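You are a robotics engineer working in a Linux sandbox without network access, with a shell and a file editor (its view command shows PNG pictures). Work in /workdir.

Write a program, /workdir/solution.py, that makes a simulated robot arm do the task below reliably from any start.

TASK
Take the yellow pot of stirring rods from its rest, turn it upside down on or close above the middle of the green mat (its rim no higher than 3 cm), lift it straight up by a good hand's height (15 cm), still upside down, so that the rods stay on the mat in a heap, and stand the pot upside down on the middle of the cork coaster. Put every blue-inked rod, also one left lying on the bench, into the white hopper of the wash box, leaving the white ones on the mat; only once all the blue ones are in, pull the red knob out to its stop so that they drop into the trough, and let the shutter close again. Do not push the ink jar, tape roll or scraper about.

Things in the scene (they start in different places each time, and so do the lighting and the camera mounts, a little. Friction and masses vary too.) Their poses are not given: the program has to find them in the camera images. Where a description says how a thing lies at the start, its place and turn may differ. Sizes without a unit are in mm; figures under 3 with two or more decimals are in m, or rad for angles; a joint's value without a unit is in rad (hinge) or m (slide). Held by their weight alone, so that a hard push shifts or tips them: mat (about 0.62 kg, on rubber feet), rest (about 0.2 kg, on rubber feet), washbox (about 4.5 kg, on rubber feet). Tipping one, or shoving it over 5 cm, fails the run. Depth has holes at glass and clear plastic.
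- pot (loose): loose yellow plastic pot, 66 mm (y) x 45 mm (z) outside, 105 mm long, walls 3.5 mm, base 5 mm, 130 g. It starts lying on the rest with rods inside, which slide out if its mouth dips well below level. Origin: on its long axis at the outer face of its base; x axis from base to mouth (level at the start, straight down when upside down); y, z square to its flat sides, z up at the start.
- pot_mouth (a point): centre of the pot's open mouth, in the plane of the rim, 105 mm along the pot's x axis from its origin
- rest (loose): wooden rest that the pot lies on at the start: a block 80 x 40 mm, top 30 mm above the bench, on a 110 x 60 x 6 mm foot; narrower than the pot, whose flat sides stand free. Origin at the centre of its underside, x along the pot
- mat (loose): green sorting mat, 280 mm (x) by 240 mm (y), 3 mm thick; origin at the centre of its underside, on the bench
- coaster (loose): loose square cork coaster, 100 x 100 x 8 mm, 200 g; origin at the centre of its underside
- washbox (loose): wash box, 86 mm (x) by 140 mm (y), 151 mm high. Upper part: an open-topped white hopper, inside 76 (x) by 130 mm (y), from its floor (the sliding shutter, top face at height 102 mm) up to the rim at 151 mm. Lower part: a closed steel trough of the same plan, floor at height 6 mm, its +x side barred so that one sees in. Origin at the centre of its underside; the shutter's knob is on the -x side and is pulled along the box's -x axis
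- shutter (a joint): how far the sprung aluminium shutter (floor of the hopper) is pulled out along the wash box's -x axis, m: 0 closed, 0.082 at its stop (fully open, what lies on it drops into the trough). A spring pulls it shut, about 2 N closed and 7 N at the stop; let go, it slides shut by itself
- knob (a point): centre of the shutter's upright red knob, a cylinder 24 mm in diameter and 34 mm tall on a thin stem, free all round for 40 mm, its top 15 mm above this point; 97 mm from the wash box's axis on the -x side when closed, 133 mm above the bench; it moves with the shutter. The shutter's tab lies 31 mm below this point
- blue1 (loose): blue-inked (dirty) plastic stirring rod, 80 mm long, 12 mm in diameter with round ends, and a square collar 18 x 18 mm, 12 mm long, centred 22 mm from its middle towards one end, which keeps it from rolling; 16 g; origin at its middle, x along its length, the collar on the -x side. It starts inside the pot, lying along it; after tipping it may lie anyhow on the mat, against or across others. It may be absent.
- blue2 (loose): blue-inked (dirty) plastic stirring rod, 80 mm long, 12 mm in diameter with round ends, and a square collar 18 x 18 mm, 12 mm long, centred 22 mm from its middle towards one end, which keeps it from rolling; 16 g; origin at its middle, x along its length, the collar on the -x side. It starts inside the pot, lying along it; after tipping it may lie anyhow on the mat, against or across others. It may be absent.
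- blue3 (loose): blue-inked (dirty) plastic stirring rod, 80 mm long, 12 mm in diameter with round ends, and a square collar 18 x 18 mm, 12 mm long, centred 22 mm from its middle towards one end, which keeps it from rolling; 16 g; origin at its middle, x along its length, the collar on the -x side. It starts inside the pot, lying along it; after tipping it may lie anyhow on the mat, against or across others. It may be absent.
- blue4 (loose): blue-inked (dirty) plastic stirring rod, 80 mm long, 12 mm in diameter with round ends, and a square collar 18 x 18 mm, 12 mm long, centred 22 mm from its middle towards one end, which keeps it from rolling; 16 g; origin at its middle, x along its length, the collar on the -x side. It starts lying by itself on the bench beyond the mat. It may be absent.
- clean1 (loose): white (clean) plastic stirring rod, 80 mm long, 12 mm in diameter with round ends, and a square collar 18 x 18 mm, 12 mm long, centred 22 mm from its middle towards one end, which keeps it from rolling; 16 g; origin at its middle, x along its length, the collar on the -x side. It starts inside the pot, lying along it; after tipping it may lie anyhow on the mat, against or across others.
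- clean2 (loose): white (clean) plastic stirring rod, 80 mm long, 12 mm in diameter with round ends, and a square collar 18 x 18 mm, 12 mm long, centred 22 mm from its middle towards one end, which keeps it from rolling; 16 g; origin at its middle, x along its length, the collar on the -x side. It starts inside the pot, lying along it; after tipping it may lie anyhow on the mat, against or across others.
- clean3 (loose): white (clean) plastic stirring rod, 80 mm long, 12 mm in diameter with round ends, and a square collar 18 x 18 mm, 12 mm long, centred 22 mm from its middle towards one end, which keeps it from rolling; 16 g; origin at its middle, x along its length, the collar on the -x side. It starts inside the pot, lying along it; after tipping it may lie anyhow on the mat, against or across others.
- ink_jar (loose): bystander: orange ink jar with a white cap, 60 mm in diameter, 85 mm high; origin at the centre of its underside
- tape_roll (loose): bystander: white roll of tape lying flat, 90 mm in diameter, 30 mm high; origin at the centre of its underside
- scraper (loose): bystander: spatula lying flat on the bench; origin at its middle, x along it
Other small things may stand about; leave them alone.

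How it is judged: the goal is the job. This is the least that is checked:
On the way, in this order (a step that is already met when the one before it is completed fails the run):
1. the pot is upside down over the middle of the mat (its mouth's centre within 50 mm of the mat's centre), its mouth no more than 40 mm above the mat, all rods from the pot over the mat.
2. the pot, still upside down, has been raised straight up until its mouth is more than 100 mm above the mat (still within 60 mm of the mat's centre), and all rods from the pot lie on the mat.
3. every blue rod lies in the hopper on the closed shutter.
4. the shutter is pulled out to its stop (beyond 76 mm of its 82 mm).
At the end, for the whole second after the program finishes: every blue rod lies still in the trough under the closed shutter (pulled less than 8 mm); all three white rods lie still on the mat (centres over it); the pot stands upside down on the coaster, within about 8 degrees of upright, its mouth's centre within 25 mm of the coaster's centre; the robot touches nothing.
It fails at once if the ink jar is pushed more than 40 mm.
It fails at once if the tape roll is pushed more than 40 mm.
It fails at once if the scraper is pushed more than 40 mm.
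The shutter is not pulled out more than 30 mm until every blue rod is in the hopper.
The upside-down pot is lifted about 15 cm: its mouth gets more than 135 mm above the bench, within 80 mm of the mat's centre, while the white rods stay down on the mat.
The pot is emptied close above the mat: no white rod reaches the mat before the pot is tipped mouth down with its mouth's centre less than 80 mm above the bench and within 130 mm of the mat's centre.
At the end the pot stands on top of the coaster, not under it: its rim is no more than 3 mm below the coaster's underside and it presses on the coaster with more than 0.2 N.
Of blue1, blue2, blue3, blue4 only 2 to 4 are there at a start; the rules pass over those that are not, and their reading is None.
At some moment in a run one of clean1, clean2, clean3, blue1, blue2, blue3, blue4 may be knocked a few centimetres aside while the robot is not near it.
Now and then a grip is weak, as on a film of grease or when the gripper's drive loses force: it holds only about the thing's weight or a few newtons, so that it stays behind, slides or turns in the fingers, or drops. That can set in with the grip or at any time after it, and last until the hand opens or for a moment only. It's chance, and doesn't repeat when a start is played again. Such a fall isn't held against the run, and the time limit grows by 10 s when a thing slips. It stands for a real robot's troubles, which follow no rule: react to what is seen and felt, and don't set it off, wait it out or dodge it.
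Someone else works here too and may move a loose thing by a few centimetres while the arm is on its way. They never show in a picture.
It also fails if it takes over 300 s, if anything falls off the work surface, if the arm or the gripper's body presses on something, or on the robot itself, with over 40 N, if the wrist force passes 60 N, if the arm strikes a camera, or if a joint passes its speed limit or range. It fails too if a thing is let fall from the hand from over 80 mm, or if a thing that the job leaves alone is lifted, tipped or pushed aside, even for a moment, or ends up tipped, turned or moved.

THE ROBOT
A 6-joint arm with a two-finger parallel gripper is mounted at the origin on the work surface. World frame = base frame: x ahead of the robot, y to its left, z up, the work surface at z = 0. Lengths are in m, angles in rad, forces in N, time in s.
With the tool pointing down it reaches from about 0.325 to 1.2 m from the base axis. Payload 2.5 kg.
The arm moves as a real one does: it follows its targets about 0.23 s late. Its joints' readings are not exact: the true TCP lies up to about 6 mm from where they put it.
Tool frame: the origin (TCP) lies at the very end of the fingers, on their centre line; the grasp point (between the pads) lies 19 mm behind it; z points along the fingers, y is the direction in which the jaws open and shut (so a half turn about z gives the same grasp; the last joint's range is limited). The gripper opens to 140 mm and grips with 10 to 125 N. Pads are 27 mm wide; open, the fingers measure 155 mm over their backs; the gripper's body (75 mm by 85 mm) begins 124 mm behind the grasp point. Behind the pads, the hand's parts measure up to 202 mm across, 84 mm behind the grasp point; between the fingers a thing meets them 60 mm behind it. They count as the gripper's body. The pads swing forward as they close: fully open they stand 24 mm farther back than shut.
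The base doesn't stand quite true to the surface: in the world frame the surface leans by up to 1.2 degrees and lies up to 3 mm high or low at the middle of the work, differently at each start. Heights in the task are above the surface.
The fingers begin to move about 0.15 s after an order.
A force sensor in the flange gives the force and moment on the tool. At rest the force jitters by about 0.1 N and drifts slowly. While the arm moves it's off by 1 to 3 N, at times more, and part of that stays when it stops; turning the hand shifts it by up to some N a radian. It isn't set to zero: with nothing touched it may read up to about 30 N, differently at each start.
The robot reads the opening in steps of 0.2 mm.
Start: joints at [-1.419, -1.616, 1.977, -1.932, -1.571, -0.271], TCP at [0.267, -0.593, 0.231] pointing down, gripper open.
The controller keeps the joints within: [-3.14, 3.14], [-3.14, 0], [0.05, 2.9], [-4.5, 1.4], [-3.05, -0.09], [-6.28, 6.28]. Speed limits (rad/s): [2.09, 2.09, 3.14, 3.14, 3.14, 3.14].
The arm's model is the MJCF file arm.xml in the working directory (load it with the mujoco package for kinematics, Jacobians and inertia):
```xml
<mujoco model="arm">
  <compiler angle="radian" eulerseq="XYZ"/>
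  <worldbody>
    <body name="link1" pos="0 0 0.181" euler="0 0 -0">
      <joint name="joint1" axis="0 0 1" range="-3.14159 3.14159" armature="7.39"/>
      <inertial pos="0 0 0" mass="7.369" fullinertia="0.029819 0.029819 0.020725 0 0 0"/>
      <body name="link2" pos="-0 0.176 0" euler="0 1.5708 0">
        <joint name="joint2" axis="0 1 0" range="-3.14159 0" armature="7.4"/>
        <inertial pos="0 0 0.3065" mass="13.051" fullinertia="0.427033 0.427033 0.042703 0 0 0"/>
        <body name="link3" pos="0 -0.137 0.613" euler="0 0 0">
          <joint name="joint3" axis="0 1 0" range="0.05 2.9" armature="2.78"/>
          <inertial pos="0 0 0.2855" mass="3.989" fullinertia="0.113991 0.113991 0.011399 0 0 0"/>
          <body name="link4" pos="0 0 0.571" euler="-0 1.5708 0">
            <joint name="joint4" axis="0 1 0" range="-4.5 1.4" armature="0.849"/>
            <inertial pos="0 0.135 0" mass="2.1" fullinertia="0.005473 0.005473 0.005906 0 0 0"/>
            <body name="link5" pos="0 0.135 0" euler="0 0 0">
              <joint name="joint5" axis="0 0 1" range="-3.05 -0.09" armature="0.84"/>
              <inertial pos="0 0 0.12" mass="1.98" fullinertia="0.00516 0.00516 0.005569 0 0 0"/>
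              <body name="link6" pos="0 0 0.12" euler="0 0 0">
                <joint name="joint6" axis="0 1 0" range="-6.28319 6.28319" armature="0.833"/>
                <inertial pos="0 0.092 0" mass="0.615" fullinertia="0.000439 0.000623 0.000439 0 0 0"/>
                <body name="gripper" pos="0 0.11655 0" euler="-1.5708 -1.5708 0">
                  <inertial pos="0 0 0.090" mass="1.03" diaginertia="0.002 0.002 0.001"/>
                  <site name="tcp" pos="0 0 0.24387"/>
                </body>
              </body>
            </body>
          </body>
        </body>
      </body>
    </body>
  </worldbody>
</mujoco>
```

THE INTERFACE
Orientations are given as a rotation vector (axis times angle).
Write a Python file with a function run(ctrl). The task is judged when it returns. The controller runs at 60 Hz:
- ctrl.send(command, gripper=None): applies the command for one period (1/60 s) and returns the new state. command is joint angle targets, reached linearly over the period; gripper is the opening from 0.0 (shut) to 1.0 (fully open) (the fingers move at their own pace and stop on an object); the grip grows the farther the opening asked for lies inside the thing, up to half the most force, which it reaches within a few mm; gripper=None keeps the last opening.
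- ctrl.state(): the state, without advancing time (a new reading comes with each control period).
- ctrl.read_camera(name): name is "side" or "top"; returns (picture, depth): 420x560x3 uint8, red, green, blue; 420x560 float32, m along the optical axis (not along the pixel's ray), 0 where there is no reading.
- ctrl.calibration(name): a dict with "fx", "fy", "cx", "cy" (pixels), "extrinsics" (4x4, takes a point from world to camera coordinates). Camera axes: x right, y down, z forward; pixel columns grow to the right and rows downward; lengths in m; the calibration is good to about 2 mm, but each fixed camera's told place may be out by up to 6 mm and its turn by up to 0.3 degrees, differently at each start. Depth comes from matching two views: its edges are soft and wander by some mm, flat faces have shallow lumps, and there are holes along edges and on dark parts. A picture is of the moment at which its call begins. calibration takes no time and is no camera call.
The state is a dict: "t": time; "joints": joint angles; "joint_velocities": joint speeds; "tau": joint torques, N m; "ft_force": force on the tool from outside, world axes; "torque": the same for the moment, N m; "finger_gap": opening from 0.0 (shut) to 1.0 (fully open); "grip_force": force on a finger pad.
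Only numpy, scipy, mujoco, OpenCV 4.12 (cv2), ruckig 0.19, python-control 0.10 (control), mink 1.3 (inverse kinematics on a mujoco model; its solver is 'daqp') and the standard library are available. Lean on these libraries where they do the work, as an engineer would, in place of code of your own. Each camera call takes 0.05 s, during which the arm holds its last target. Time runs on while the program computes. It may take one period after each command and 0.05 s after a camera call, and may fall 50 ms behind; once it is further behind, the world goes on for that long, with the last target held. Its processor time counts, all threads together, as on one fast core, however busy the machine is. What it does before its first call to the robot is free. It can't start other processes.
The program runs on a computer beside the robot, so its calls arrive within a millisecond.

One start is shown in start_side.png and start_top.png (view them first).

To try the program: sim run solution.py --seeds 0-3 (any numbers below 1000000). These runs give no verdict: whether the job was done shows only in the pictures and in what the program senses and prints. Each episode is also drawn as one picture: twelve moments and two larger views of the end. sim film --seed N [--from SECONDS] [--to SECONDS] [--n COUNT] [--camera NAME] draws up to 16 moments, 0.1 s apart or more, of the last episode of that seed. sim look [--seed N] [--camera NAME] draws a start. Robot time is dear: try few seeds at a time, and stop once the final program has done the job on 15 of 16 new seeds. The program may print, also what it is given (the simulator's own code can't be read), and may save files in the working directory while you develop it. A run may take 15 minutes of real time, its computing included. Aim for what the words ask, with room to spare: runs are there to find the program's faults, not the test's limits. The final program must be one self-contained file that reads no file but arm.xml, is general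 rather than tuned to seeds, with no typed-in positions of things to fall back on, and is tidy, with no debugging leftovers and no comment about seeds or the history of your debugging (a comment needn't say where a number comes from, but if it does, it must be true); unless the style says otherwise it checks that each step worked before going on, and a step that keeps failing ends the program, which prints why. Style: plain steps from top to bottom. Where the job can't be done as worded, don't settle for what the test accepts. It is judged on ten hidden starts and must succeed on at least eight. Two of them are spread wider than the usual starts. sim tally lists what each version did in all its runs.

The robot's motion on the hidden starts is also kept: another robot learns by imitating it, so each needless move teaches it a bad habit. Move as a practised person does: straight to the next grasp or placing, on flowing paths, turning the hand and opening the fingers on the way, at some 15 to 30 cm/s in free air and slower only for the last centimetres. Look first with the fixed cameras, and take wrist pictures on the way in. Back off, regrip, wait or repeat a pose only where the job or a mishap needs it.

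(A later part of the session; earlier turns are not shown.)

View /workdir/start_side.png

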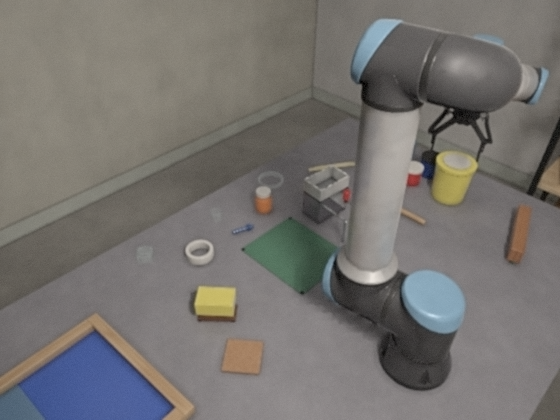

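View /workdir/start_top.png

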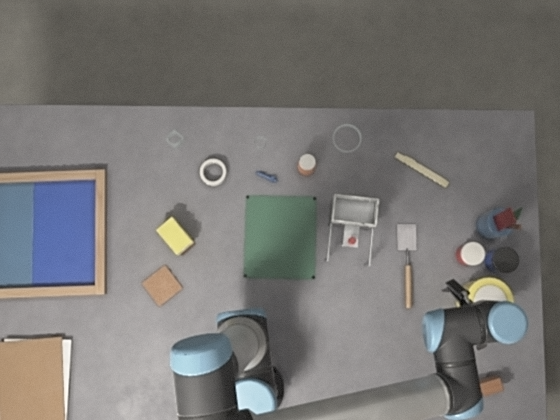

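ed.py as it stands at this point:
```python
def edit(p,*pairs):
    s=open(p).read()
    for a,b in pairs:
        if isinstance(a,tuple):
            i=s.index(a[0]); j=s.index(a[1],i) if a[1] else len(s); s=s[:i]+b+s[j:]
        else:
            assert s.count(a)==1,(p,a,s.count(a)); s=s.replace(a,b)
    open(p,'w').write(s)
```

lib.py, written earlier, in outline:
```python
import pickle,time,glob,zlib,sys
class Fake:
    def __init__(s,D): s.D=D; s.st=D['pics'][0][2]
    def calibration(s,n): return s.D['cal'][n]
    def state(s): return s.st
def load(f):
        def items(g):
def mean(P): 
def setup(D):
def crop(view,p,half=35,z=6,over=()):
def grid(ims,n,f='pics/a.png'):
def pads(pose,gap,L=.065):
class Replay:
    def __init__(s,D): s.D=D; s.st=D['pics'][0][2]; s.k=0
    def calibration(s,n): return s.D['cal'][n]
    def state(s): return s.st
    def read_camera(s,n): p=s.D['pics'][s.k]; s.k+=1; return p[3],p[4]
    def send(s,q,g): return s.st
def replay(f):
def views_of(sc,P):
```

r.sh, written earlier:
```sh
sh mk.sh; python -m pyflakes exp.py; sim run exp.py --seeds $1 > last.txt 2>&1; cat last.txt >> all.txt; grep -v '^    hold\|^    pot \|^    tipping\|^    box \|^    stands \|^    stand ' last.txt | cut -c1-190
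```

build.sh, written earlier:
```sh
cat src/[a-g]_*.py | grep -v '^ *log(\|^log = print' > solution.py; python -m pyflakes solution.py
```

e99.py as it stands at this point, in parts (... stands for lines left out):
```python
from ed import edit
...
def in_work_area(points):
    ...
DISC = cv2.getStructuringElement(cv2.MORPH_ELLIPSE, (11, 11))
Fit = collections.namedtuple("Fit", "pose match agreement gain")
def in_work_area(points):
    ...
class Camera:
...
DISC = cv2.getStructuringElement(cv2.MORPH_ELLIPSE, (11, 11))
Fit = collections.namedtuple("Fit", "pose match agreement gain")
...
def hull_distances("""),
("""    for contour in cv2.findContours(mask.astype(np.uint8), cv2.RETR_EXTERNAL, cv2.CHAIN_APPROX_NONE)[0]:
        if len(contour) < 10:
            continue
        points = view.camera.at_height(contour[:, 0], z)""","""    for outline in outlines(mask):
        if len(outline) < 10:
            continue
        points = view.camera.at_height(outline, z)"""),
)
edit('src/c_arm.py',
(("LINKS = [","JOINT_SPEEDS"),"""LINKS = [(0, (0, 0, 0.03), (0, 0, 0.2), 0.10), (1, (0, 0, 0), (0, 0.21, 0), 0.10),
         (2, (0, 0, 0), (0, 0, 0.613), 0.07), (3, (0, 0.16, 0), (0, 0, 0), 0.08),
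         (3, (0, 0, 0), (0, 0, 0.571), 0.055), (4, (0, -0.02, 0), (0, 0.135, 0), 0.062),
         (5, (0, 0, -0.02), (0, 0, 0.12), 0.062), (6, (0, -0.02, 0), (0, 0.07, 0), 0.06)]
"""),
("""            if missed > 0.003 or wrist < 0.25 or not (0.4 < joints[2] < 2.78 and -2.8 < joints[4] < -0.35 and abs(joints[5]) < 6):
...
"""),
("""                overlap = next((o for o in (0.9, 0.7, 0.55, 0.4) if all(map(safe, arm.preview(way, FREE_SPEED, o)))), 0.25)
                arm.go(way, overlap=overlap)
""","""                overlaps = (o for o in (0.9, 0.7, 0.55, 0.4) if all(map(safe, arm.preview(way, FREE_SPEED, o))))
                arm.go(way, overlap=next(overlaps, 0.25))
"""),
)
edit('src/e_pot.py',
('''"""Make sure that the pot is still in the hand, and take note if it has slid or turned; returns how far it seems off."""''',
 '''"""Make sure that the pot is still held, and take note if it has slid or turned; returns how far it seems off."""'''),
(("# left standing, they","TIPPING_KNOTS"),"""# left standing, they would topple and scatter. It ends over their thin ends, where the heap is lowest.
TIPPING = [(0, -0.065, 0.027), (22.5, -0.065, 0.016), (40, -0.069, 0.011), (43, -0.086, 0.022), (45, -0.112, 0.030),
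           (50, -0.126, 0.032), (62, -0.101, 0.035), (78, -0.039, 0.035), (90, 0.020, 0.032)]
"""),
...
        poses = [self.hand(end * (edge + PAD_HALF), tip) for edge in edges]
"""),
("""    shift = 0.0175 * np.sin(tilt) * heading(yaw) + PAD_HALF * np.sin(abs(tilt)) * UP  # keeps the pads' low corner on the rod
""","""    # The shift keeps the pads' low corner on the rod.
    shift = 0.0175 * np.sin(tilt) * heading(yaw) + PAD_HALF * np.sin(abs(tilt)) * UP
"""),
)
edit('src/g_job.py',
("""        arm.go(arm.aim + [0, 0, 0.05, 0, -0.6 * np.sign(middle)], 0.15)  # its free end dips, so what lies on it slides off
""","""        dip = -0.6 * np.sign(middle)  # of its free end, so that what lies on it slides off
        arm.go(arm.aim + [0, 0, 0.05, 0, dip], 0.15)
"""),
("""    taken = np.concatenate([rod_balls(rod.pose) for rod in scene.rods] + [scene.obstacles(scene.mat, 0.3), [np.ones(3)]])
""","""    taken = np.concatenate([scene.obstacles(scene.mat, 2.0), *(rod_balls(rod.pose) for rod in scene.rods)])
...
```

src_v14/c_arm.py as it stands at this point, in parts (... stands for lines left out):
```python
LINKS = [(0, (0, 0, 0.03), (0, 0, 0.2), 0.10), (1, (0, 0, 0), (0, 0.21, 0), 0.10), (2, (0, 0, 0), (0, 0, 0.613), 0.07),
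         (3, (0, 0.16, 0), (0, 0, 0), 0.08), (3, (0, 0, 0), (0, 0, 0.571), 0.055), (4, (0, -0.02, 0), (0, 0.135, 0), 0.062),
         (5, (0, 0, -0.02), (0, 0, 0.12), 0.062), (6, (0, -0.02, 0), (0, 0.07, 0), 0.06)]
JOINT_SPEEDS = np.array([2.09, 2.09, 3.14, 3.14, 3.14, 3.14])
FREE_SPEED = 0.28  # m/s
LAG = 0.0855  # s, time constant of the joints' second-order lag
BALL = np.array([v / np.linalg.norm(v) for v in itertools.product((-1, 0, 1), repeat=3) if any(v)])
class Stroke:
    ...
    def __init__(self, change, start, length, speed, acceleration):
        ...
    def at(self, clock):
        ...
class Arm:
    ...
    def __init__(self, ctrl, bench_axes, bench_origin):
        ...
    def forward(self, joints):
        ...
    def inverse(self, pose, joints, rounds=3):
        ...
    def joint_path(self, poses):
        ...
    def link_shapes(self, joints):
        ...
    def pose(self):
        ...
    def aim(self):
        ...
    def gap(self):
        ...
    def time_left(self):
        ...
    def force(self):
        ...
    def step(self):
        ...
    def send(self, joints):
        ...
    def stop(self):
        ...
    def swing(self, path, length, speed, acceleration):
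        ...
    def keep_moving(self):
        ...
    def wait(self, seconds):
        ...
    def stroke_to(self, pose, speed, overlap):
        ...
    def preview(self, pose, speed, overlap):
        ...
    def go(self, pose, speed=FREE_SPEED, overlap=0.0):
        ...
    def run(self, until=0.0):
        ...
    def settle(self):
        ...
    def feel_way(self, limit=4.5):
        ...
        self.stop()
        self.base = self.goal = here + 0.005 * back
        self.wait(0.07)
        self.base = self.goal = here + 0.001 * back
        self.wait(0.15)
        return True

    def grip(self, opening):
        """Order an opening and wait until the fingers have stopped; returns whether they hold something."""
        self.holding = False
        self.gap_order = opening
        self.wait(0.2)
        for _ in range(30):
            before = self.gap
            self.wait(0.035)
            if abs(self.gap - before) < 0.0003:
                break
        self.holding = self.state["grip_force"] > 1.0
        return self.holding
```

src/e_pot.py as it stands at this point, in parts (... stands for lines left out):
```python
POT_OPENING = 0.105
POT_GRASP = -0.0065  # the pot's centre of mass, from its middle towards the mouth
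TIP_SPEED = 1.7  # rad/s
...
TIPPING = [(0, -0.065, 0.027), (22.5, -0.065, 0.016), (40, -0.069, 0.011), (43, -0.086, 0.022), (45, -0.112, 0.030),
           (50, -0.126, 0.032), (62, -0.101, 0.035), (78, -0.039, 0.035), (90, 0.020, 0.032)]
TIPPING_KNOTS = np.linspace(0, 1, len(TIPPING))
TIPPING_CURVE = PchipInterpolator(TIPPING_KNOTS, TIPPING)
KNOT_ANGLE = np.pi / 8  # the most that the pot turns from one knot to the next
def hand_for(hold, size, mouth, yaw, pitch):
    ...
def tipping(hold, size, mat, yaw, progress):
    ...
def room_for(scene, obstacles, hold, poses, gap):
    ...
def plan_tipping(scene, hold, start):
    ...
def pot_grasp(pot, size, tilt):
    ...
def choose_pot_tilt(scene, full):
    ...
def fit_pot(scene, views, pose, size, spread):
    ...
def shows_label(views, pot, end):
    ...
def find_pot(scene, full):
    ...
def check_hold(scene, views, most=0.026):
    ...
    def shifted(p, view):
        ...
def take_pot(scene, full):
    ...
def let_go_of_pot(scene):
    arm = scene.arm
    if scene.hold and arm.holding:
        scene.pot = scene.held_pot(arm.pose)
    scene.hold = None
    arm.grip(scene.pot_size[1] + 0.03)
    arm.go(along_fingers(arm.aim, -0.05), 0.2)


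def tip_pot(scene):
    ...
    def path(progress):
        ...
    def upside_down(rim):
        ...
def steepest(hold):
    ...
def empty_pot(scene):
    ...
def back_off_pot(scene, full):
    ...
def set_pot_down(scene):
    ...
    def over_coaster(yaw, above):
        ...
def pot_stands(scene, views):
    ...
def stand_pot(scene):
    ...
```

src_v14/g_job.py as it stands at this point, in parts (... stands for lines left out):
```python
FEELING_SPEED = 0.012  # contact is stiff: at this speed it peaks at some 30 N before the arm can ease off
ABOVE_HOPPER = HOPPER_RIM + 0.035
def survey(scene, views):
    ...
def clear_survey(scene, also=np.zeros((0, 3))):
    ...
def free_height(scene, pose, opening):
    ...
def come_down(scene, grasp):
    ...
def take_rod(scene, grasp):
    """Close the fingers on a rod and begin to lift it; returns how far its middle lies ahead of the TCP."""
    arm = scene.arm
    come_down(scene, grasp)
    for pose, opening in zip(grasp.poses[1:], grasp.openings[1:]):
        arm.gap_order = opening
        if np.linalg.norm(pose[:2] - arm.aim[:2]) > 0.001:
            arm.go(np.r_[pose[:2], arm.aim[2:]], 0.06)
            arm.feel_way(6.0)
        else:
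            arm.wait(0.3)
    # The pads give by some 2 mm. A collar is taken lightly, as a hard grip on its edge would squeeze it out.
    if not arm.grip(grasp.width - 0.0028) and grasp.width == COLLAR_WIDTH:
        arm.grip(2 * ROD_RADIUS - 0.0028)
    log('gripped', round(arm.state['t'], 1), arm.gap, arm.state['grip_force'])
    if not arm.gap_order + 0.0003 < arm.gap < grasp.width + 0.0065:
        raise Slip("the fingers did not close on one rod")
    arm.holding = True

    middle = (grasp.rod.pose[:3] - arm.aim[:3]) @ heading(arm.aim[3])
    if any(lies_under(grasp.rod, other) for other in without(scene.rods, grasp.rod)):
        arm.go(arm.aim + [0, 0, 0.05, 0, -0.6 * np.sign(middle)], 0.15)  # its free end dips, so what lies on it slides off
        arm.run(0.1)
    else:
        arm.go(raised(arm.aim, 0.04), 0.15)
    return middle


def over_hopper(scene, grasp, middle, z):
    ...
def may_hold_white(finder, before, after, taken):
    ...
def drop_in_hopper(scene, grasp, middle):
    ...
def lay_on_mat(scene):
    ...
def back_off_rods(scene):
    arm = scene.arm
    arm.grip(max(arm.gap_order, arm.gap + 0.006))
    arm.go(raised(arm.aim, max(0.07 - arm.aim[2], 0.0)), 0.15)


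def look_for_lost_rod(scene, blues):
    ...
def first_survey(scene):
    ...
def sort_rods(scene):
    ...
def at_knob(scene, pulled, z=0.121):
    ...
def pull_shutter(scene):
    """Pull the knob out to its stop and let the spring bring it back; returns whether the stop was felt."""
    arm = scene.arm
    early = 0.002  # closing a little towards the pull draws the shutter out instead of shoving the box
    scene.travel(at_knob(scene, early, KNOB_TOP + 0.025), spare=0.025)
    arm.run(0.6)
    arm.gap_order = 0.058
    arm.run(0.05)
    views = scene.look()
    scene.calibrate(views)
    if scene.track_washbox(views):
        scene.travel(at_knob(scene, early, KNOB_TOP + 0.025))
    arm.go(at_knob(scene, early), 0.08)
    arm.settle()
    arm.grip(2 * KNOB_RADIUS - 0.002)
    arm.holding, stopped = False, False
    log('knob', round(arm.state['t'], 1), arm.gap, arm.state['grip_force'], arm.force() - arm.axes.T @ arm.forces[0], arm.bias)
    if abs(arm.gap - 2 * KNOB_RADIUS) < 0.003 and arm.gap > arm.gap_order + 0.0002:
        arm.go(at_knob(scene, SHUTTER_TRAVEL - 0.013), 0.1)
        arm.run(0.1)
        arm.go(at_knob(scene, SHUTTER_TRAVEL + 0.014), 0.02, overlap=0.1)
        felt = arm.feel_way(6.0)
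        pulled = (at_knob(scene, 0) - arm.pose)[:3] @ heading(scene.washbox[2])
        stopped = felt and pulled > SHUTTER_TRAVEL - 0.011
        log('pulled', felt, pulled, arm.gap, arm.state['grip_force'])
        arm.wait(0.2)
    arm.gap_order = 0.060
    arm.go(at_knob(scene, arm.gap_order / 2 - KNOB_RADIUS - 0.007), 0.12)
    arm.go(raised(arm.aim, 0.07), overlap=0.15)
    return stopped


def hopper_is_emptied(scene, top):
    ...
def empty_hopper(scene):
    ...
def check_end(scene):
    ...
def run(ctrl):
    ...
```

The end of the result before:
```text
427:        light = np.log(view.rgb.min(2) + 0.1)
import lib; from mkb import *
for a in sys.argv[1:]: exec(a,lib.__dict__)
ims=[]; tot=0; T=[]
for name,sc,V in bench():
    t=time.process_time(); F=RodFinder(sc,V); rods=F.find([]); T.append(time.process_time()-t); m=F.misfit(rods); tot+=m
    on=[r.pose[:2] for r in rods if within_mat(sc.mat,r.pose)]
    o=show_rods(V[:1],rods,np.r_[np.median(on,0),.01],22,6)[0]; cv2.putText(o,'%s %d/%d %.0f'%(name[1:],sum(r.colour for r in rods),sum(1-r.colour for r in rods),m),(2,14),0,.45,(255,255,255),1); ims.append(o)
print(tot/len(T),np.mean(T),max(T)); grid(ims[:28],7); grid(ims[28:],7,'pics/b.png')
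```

```bash
cd /workdir && cat > e99.py <<'E'
from ed import edit
edit('src/c_arm.py',
('''    def grip(self, opening):
        """Order an opening and wait until the fingers have stopped; returns whether they hold something."""
''','''    def move_fingers(self, opening):
        """Order an opening and wait until the fingers have stopped."""
'''),
('''        self.holding = self.state["grip_force"] > 1.0
''','''
    def grip(self, opening):
        """Close the fingers; returns whether they hold something."""
        self.move_fingers(opening)
        self.holding = self.state["grip_force"] > 1.0
'''))
edit('src/e_pot.py',("arm.grip(scene.pot_size[1] + 0.03)","arm.move_fingers(scene.pot_size[1] + 0.03)"))
edit('src/g_job.py',("arm.grip(max(arm.gap_order","arm.move_fingers(max(arm.gap_order"),
("""    arm.grip(2 * KNOB_RADIUS - 0.002)
    arm.holding, stopped = False, False
""","""    arm.move_fingers(2 * KNOB_RADIUS - 0.002)
    stopped = False
"""),
("""    if not arm.gap_order + 0.0003 < arm.gap < grasp.width + 0.0065:
        raise""","""    arm.holding = arm.gap_order + 0.0003 < arm.gap < grasp.width + 0.0065
    if not arm.holding:
        raise"""),
("""one rod")
    arm.holding = True
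""","""one rod")
"""))
E
python e99.py && sh build.sh && sh r.sh 15-18
```

```text
seed 15: ran (170.64 s, 0.19 s of it while the program computed)
  peaks (forces smoothed over 0.04 s; joint_speed as a share of its limit): {'wrist_N': 12.4, 'joint_speed': 0.82}; upsets: ['blue3 knocked at 37.6 s']
  printed:
    key 16519
    tip 0.029519861366997857 73.31879421461555 [ 0.4456 -0.0339  3.0057]
    the pot has slid 10 mm and turned -21 degrees in the fingers
    lowered 0.02264302311300303
    the pot has slid 7 mm and turned 19 degrees in the fingers
    stood -0.012645858814346558
    rods 22.8 blue 3 white 3 misfit 1228
    grasp  22.8 merit 0.0060 col 1 [ 0.4587 -0.0753  0.0048  0.0026  0.    ] along 0.004 steps 1 open 0.030
    hover 24.8 support 0.9566819 bias [-0.0094  0.0033 -0.0079] [0.0012 0.0011 0.0017]
    gripped 27.9 0.010151999999999998 23.490943908691406
    the wash box seemed to have moved and has been found again
    rods 33.7 blue 3 white 3 misfit 1525
    grasp  34.2 merit 0.0060 col 1 [ 0.6817 -0.0213  0.0018  1.5816  0.    ] along 0.004 steps 1 open 0.030
    hover 36.3 support 0.30140537 bias [-0.0088  0.0041 -0.0082] [0.0013 0.0012 0.0016]
    gripped 39.4 0.009963999999999999 21.561779379844666
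    it slid out of the fingers; looking again
    rods 43.5 blue 2 white 3 misfit 1069
    grasp  43.5 merit 0.0055 col 1 [ 0.6815 -0.0053  0.0018  1.5816  0.    ] along 0.020 steps 1 open 0.030
    hover 46.4 support 0.6508512 bias [-0.0092  0.0038 -0.0083] [0.0014 0.0013 0.0016]
    gripped 49.5 0.009963999999999999 19.46468717098469
    the wash box seemed to have moved and has been found again
    rods 54.9 blue 3 white 3 misfit 1516
    grasp  55.3 merit 0.0036 col 1 [ 0.3807 -0.113   0.0046  1.0023  0.    ] along -0.036 steps 1 open 0.035
    hover 57.5 support 0.71112174 bias [-0.0087  0.0035 -0.0082] [0.0012 0.0014 0.0016]
    touch 0.009229511375681291 error -0.011209424047049516 True
    the fingers met something above the rod; looking again
    rods 60.6 blue 1 white 3 misfit 852
    grasp  60.6 merit -0.0010 col 1 [ 0.4084 -0.0981  0.0057  1.247   0.    ] along -0.010 steps 4 open 0.029
    hover 61.8 support 0.13158393 bias [-0.0081  0.0034 -0.0082] [0.0012 0.0015 0.0016]
    gripped 67.2 0.009212 0.0
    the fingers did not close on one rod; looking again
    rods 69.3 blue 1 white 3 misfit 903
    grasp  69.3 merit 0.0050 col 1 [ 0.4088 -0.076   0.0046  1.2566  0.    ] along -0.028 steps 1 open 0.035
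    hover 70.5 support 0.08752575 bias [-0.0083  0.0029 -0.008 ] [0.0012 0.0016 0.0016]
    touch 0.005034787208238449 error -0.007014699879606673 True
    gripped 73.7 0.015979999999999998 20.271154731763374
    the wash box seemed to have moved and has been found again
    rods 79.0 blue 1 white 3 misfit 1225
    grasp  79.4 merit 0.0060 col 1 [ 0.5179 -0.4556  0.0018  0.0402  0.    ] along 0.004 steps 1 open 0.030
    hover 81.4 support 0.0 bias [-0.0083  0.0029 -0.008 ] [0.0014 0.0017 0.0016]
    touch -0.0027799270686238407 error 0.0009526897781449968 True
    gripped 84.3 0.009212 0.0
    the fingers did not close on one rod; looking again
    rods 86.3 blue 1 white 3 misfit 800
    grasp  86.3 merit 0.0060 col 1 [ 0.5112 -0.4398  0.0071 -0.1717  0.    ] along 0.004 steps 1 open 0.030
    hover 87.4 support 0.0 bias [-0.0087  0.0035 -0.0071] [0.0014 0.0015 0.0006]
    gripped 88.7 0.009212 0.0
    the fingers did not close on one rod; looking again
    rods 90.7 blue 1 white 3 misfit 789
    grasp  90.7 merit 0.0055 col 1 [ 0.4955 -0.4371  0.0018 -0.1717  0.    ] along 0.020 steps 1 open 0.030
    hover 91.9 support 3.7252904e-10 bias [-0.0087  0.0035 -0.0071] [0.0015 0.0017 0.0007]
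    gripped 93.4 0.009212 0.0
    the fingers did not close on one rod; looking again
    rods 95.4 blue 1 white 3 misfit 783
    grasp  95.4 merit 0.0056 col 1 [ 0.5023 -0.4577  0.0018  0.3822  0.    ] along 0.016 steps 1 open 0.030
    hover 96.5 support 1.140978e-05 bias [-0.0087  0.0035 -0.0071] [0.0017 0.0018 0.0007]
    gripped 98.0 0.009212 0.0
    the fingers did not close on one rod; looking again
    rods 100.0 blue 1 white 3 misfit 808
    grasp  100.0 merit 0.0054 col 1 [ 0.5325 -0.4452  0.0016  0.3856  0.    ] along -0.016 steps 1 open 0.038
    hover 101.3 support 0.0 bias [-0.0087  0.0035 -0.0071] [0.0018 0.002  0.0008]
    gripped 103.1 0.009212 0.0
    the fingers did not close on one rod; looking again
    rods 105.0 blue 1 white 3 misfit 797
    grasp  105.0 merit 0.0049 col 1 [ 0.5476 -0.4473  0.0061 -0.168   0.    ] along -0.032 steps 1 open 0.038
    hover 106.2 support 0.0 bias [-0.0087  0.0035 -0.0071] [0.0019 0.0021 0.0008]
    gripped 107.8 0.009212 0.0
    the fingers did not close on one rod; looking again
    rods 109.7 blue 1 white 3 misfit 808
    grasp  109.7 merit 0.0052 col 1 [ 0.491  -0.4224  0.0018 -0.418   0.    ] along 0.032 steps 1 open 0.030
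    hover 110.8 support 0.0 bias [-0.0087  0.0035 -0.0071] [0.0021 0.0022 0.0009]
    gripped 112.4 0.009212 0.0
    the fingers did not close on one rod; looking again
    rods 114.3 blue 1 white 3 misfit 784
    grasp  114.3 merit 0.0030 col 1 [ 0.5158 -0.4333  0.0018 -0.4054  0.    ] along 0.004 steps 1 open 0.030
    hover 115.5 support 0.0 bias [-0.0087  0.0035 -0.0071] [0.0022 0.0023 0.001 ]
    gripped 117.0 0.009212 0.0
    the fingers did not close on one rod; looking again
    rods 119.0 blue 1 white 3 misfit 793
    grasp  119.0 merit 0.0033 col 1 [ 0.4779 -0.4359  0.0018 -0.12    0.    ] along 0.040 steps 1 open 0.030
    hover 120.2 support 0.029104713 bias [-0.0087  0.0035 -0.0071] [0.0023 0.0024 0.001 ]
    gripped 121.7 0.009212 0.0
    the fingers did not close on one rod; looking again
    rods 123.6 blue 1 white 3 misfit 845
    grasp  123.6 merit 0.0025 col 1 [ 0.528  -0.444   0.0016 -0.1686  0.    ] along -0.012 steps 1 open 0.038
    hover 124.8 support 0.0 bias [-0.0087  0.0035 -0.0071] [0.0024 0.0025 0.0011]
    gripped 126.6 0.009212 0.0
    the fingers did not close on one rod; looking again
    rods 128.6 blue 1 white 3 misfit 789
    grasp  128.6 merit 0.0019 col 1 [ 0.5476 -0.4474  0.0061 -0.1703  0.    ] along -0.032 steps 1 open 0.038
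    hover 129.7 support 0.0 bias [-0.0087  0.0035 -0.0071] [0.0025 0.0026 0.0011]
    gripped 131.4 0.009212 0.0
    the fingers did not close on one rod; looking again
    rods 133.3 blue 1 white 3 misfit 798
    grasp  133.3 merit 0.0022 col 1 [ 0.4902 -0.4217  0.0018 -0.4262  0.    ] along 0.032 steps 1 open 0.030
    hover 134.5 support 0.0 bias [-0.0087  0.0035 -0.0071] [0.0026 0.0027 0.0011]
    gripped 136.0 0.009212 0.0
    the fingers did not close on one rod; looking again
    rods 138.0 blue 1 white 3 misfit 783
    grasp  138.0 merit 0.0052 col 1 [ 0.4861 -0.4511  0.0018  0.1388  0.    ] along 0.032 steps 1 open 0.030
    hover 139.1 support 0.07709393 bias [-0.0087  0.0035 -0.0071] [0.0027 0.0028 0.0012]
    gripped 140.7 0.009212 0.0
    the fingers did not close on one rod; looking again
    rods 142.6 blue 1 white 3 misfit 834
    grasp  142.6 merit 0.0012 col 1 [ 0.486  -0.4369  0.0018 -0.168   0.    ] along 0.031 steps 4 open 0.023
    hover 143.8 support 0.5640769 bias [-0.0087  0.0035 -0.0071] [0.0028 0.0029 0.0012]
    gripped 146.9 0.009212 0.0
    the fingers did not close on one rod; looking again
    rods 148.9 blue 1 white 3 misfit 828
    grasp  148.9 merit 0.0053 col 1 [ 0.4915 -0.4682  0.0018  0.2535  0.    ] along 0.028 steps 1 open 0.030
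    hover 150.0 support 0.06333155 bias [-0.0087  0.0035 -0.0071] [0.0029 0.003  0.0013]
    gripped 151.5 0.009212 0.0
    the fingers did not close on one rod; looking again
    rods 153.5 blue 1 white 3 misfit 794
    grasp  153.5 merit 0.0029 col 1 [ 0.5183 -0.4608  0.0016  0.2613  0.    ] along 0.000 steps 1 open 0.038
    hover 154.7 support 0.0 bias [-0.0087  0.0035 -0.0071] [0.0029 0.003  0.0013]
    gripped 156.5 0.009212 0.0
    the fingers did not close on one rod; looking again
    rods 158.5 blue 1 white 3 misfit 806
    grasp  158.5 merit 0.0022 col 1 [ 0.4875 -0.4686  0.0018  0.2719  0.    ] along 0.032 steps 1 open 0.030
    hover 159.6 support 0.17376794 bias [-0.0087  0.0035 -0.0071] [0.003  0.0031 0.0013]
    gripped 161.1 0.009212 0.0
    the fingers did not close on one rod; looking again
    rods 163.1 blue 1 white 3 misfit 785
    grasp  163.1 merit 0.0012 col 1 [ 0.489  -0.4682  0.0018  0.2719  0.    ] along 0.030 steps 4 open 0.023
    hover 164.2 support 0.67182136 bias [-0.0087  0.0035 -0.0071] [0.0031 0.0032 0.0014]
    gripped 167.4 0.009212 0.0
    the fingers did not close on one rod; looking again
    rods 169.3 blue 1 white 3 misfit 786
    stopped: the rods could not be sorted
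seed 16: ran (55.59 s, 0.19 s of it while the program computed)
  peaks (forces smoothed over 0.04 s; joint_speed as a share of its limit): {'wrist_N': 26.55, 'joint_speed': 0.61}; upsets: ['mat was moved 20 mm at 2.9 s']
  printed:
    key 20735
    tip 0.027433629385640826 -46.25392182681453 [0.4147 0.0876 3.0952]
    lowered 0.022694739167127727
    stood 0.001864955921470568
    rods 19.8 blue 4 white 3 misfit 127
    grasp  19.8 merit 0.0060 col 1 [ 0.6018  0.0997  0.0018 -1.303   0.    ] along 0.004 steps 1 open 0.030
    hover 21.5 support 0.6515301 bias [ 0.0002 -0.0023 -0.0026] [0.0014 0.0012 0.0019]
    touch 0.0013143400473305204 error -0.0031415773378093642 True
    gripped 23.9 0.010151999999999998 23.36044728755951
    rods 26.7 blue 3 white 3 misfit 125
    grasp  26.9 merit 0.0053 col 1 [ 0.5047  0.1117  0.0048 -0.5055  0.    ] along 0.028 steps 1 open 0.027
    hover 29.0 support 0.97659135 bias [ 0.0017 -0.0039 -0.0055] [0.001  0.001  0.0006]
    gripped 30.4 0.009963999999999999 22.368367910385132
    rods 33.2 blue 2 white 3 misfit 104
    grasp  33.5 merit 0.0033 col 1 [ 0.4803  0.0674  0.0048 -0.7045  0.    ] along 0.032 steps 1 open 0.026
    hover 35.5 support 1.0749037 bias [ 0.002  -0.0039 -0.0055] [0.0011 0.0011 0.0007]
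    gripped 38.1 0.009963999999999999 21.899889505002648
    rods 40.5 blue 1 white 3 misfit 75
    grasp  40.9 merit 0.0052 col 1 [ 0.458   0.0456  0.0048 -0.7698  0.    ] along 0.032 steps 1 open 0.029
    hover 42.9 support 1.1753311 bias [ 0.0022 -0.0041 -0.0055] [0.0011 0.0011 0.0007]
    gripped 44.3 0.009963999999999999 21.83423638343811
    rods 46.6 blue 0 white 3 misfit 37
    4 blue rods put into the hopper, 3 white ones seen on the mat
    knob 49.8 0.022747999999999997 20.046865046024323 [1.6012 0.8957 3.3124] [ 0.0043 -0.0051 -0.0051  0.      0.    ]
    pulled True 0.08017006039604875 0.022747999999999997 20.057442784309387
    hopper 0 0.0018416195732652296 [-0.001  0.     0.   ]
    rods 54.2 blue 0 white 3 misfit 43
    done
seed 17: ran (43.1 s, 0.18 s of it while the program computed)
  peaks (forces smoothed over 0.04 s; joint_speed as a share of its limit): {'wrist_N': 17.37, 'joint_speed': 0.78}
  printed:
    key 18256
    tip 0.0382321357463847 48.45981056938215 [ 0.4265 -0.0041  3.1015]
    lowered 0.0291464243067672
    stood 0.0006414419461641466
    rods 19.0 blue 2 white 3 misfit 50
    grasp  19.1 merit 0.0060 col 1 [ 0.6988 -0.0501  0.0018  1.0435  0.    ] along 0.004 steps 1 open 0.030
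    hover 20.6 support 1.1972239 bias [-0.0044  0.0038 -0.0039] [0.0024 0.002  0.0031]
    touch 0.0008523840154480294 error -0.0026796213059268733 True
    gripped 23.0 0.010151999999999998 23.270370662212372
    rods 25.5 blue 1 white 3 misfit 50
    grasp  26.1 merit 0.0012 col 1 [0.4592 0.0484 0.0048 0.8768 0.    ] along 0.031 steps 4 open 0.023
    hover 28.4 support 1.1838284 bias [-0.0027  0.0025 -0.0065] [0.0015 0.0014 0.0006]
    gripped 31.5 0.009963999999999999 21.12011453602463
    rods 33.7 blue 0 white 3 misfit 21
    2 blue rods put into the hopper, 3 white ones seen on the mat
    knob 37.1 0.022747999999999997 19.631835222244263 [1.2536 1.9653 2.3705] [-0.0027  0.0025 -0.0065  0.      0.    ]
    pulled True 0.08324258526165365 0.022747999999999997 19.6979883313179
    hopper 0 -0.0003551537908212804 [-0.001   0.0005 -0.0075]
    rods 41.8 blue 0 white 3 misfit 21
    done
seed 18: ran (45.74 s, 0.19 s of it while the program computed)
  peaks (forces smoothed over 0.04 s; joint_speed as a share of its limit): {'wrist_N': 24.84, 'joint_speed': 0.64}; upsets: ['mat was moved 35 mm at 8.2 s', 'clean3 knocked at 14.9 s']
  printed:
    key 24589
    tip 0.04 40.09016998449473 [ 0.6022 -0.0791  3.0143]
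    lowered 0.022629982159838052
    stood 0.0014056259915949318
    rods 20.1 blue 2 white 3 misfit 59
    grasp  20.1 merit 0.0060 col 1 [0.6039 0.1067 0.0018 1.7974 0.    ] along 0.004 steps 1 open 0.030
    hover 21.8 support 0.8820961 bias [-0.0016  0.0072 -0.001 ] [0.0012 0.001  0.0017]
    touch 0.0021679393803490654 error -0.003995176670827909 True
    gripped 24.1 0.010151999999999998 23.326750695705414
    rods 27.5 blue 1 white 3 misfit 61
    grasp  28.1 merit 0.0010 col 1 [ 0.64   -0.074   0.006   0.6739  0.    ] along 0.030 steps 4 open 0.023
    hover 30.3 support 1.0686411 bias [ 0.0002  0.0062 -0.0047] [0.0012 0.0012 0.0006]
    gripped 34.3 0.009963999999999999 21.870774161070585
    rods 36.6 blue 0 white 3 misfit 29
    2 blue rods put into the hopper, 3 white ones seen on the mat
    knob 39.9 0.022747999999999997 20.57228922843933 [2.7797 1.5087 3.5879] [ 0.0002  0.0062 -0.0047  0.      0.    ]
    pulled True 0.0783949034656801 0.022747999999999997 20.596721470355988
    hopper 0 -0.002686528446833203 [-0.0005  0.      0.    ]
    rods 44.4 blue 0 white 3 misfit 25
    done
seed 15 drawn, picture: /workdir/pics/film_54_15.png
seed 16 drawn, picture: /workdir/pics/film_54_16.png
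seed 17 drawn, picture: /workdir/pics/film_54_17.png
seed 18 drawn, picture: /workdir/pics/film_54_18.png
4 run
```

View /workdir/pics/film_54_15.png

```bash
cd /workdir && sed -n 1,32p last.txt | cut -c1-220; cat > t23.py <<'E'
from lib import *
f=sys.argv[1]; ts=[float(x) for x in sys.argv[2:]]
D,sc=replay('data/x9_'+f); N=D['notes']; ims=[]
print('grey',[c.grey for c in sc.cameras],'box',sc.washbox,'mat',sc.mat)
for t in ts:
    j=np.argmin([abs(n['t']-t) for n in N]); n=N[j]; m=N[min(j+1,len(N)-1)]; sc.arm.bias=n['bias']; sc.arm.holding=n['holding']; sc.mat=m['mat']; sc.pot=n['pot']; sc.grain=n['grain']; sc.washbox=n['washbox']
    V=views_of(sc,D['pics'][slice(*n['k'])]); F=RodFinder(sc,V); print(n['t'],n['washbox'])
    for v,rv in zip(V,F.views):
        a=np.clip(v.rgb*125,0,255).astype(np.uint8)[...,::-1].copy()
        b=(np.dstack([rv.maps[1],rv.free*.2,rv.maps[0]])*255).astype(np.uint8).copy()
        for im in (a,b):
            for r in m['rods']:
                p=np.round(v.camera.project(rod_balls(r[1])[[0,-1]])).astype(int); cv2.line(im,tuple(p[0].tolist()),tuple(p[1].tolist()),(0,255,255) if r[0] else (0,255,0),1)
            ims.append(im[80:380,60:500])
grid(ims,4)
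E
python t23.py 16519 22.3 33 86
```

View /workdir/pics/a.png

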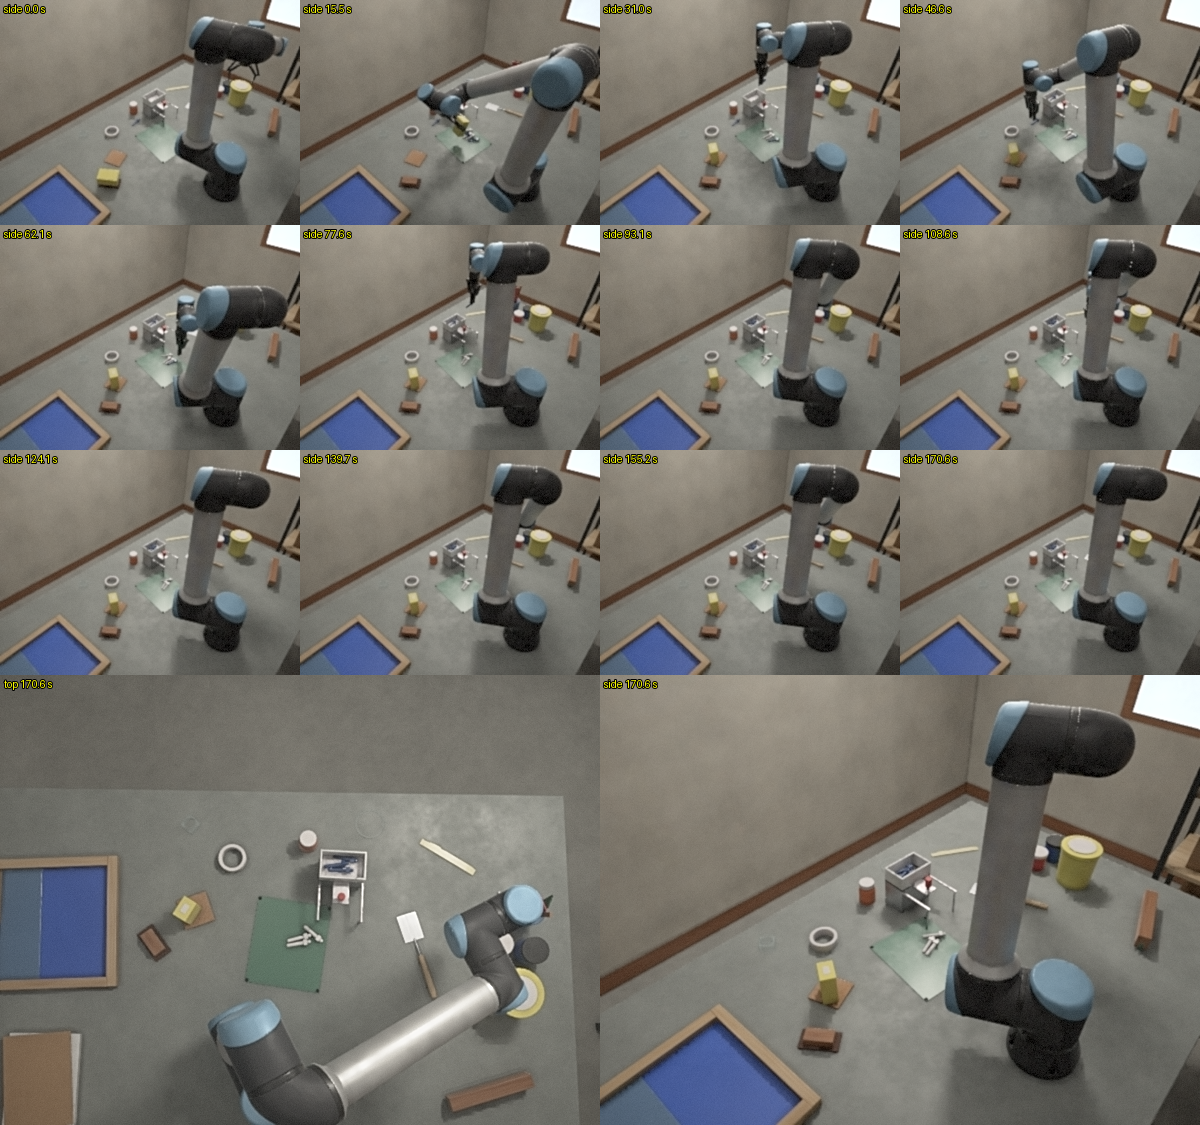

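```text
seed 15: ran (170.64 s, 0.19 s of it while the program computed)
  peaks (forces smoothed over 0.04 s; joint_speed as a share of its limit): {'wrist_N': 12.4, 'joint_speed': 0.82}; upsets: ['blue3 knocked at 37.6 s']
  printed:
    key 16519
    pot 35.0 [-0.0102  0.0026 -0.0013 -0.0638 -0.0002] (0.9323083985719723, 1544.687616974475, 166.8041416039173) bias [-0.0124  0.0024 -0.0059  0.      0.    ] [0.0013 0.0009 0.0019]
    hold 7.325 Fit(pose=array([ 0.0015, -0.0017, -0.0055, -0.1258]), match=0.940186179269623, agreement=1495.8880180611063, gain=42.91431175555134) 43.72251973434686
    tip 0.029519861366997857 73.31879421461555 [ 0.4456 -0.0339  3.0057]
    hold 10.1583 Fit(pose=array([ 0.0015, -0.0095, -0.0024, -0.3704]), match=0.9400956990776883, agreement=1278.4806285930922, gain=163.5442509255608) 43.724962271762706
    the pot has slid 10 mm and turned -21 degrees in the fingers
    tipping at 10.1917 [ 0.4456 -0.0339  3.0057]
    hold 13.9417 Fit(pose=array([ 0.0057, -0.0031, -0.0065, -0.017 ]), match=0.9156988838960569, agreement=955.8119248099393, gain=41.2397733735574) 43.881526997920446
    lowered 0.02264302311300303
    stand (0.0289528024488034, 1.0178549748380619)
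    hold 18.1417 Fit(pose=array([ 0.0069, -0.0013, -0.0016,  0.3273]), match=0.919429164626462, agreement=801.7259772841329, gain=197.12234988990326) 43.929263008722046
    the pot has slid 7 mm and turned 19 degrees in the fingers
    stood -0.012645858814346558
    stands Fit(pose=array([ 0.5372,  0.284 ,  0.0505,  1.0365, -1.5654]), match=0.9011451871386756, agreement=1041.5099471301066, gain=280.5317261346343) [-0.0011  0.0117] 1
    rods 22.8 blue 3 white 3 misfit 1228
    grasp  22.8 merit 0.0060 col 1 [ 0.4587 -0.0753  0.0048  0.0026  0.    ] along 0.004 steps 1 open 0.030
    hover 24.8 support 0.9566819 bias [-0.0094  0.0033 -0.0079] [0.0012 0.0011 0.0017]
    gripped 27.9 0.010151999999999998 23.490943908691406
    box [-0.0169  0.0032 -0.0175] 0.25 0.54
    the wash box seemed to have moved and has been found again
    rods 33.7 blue 3 white 3 misfit 1525
    grasp  34.2 merit 0.0060 col 1 [ 0.6817 -0.0213  0.0018  1.5816  0.    ] along 0.004 steps 1 open 0.030
    hover 36.3 support 0.30140537 bias [-0.0088  0.0041 -0.0082] [0.0013 0.0012 0.0016]
    gripped 39.4 0.009963999999999999 21.561779379844666
    it slid out of the fingers; looking again
    rods 43.5 blue 2 white 3 misfit 1069
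    grasp  43.5 merit 0.0055 col 1 [ 0.6815 -0.0053  0.0018  1.5816  0.    ] along 0.020 steps 1 open 0.030
    hover 46.4 support 0.6508512 bias [-0.0092  0.0038 -0.0083] [0.0014 0.0013 0.0016]
    gripped 49.5 0.009963999999999999 19.46468717098469
grey [array([121. , 121. , 113.5], dtype=float32), array([136.5, 135.5, 128. ], dtype=float32)] box [ 0.6798 -0.1987 -0.0417] mat [ 0.4456 -0.0339  3.0057]
22.175 [ 0.6798 -0.1987 -0.0417]
32.0083 [ 0.6798 -0.1987 -0.0417]
86.025 [ 0.6798 -0.1977 -0.0417]
```

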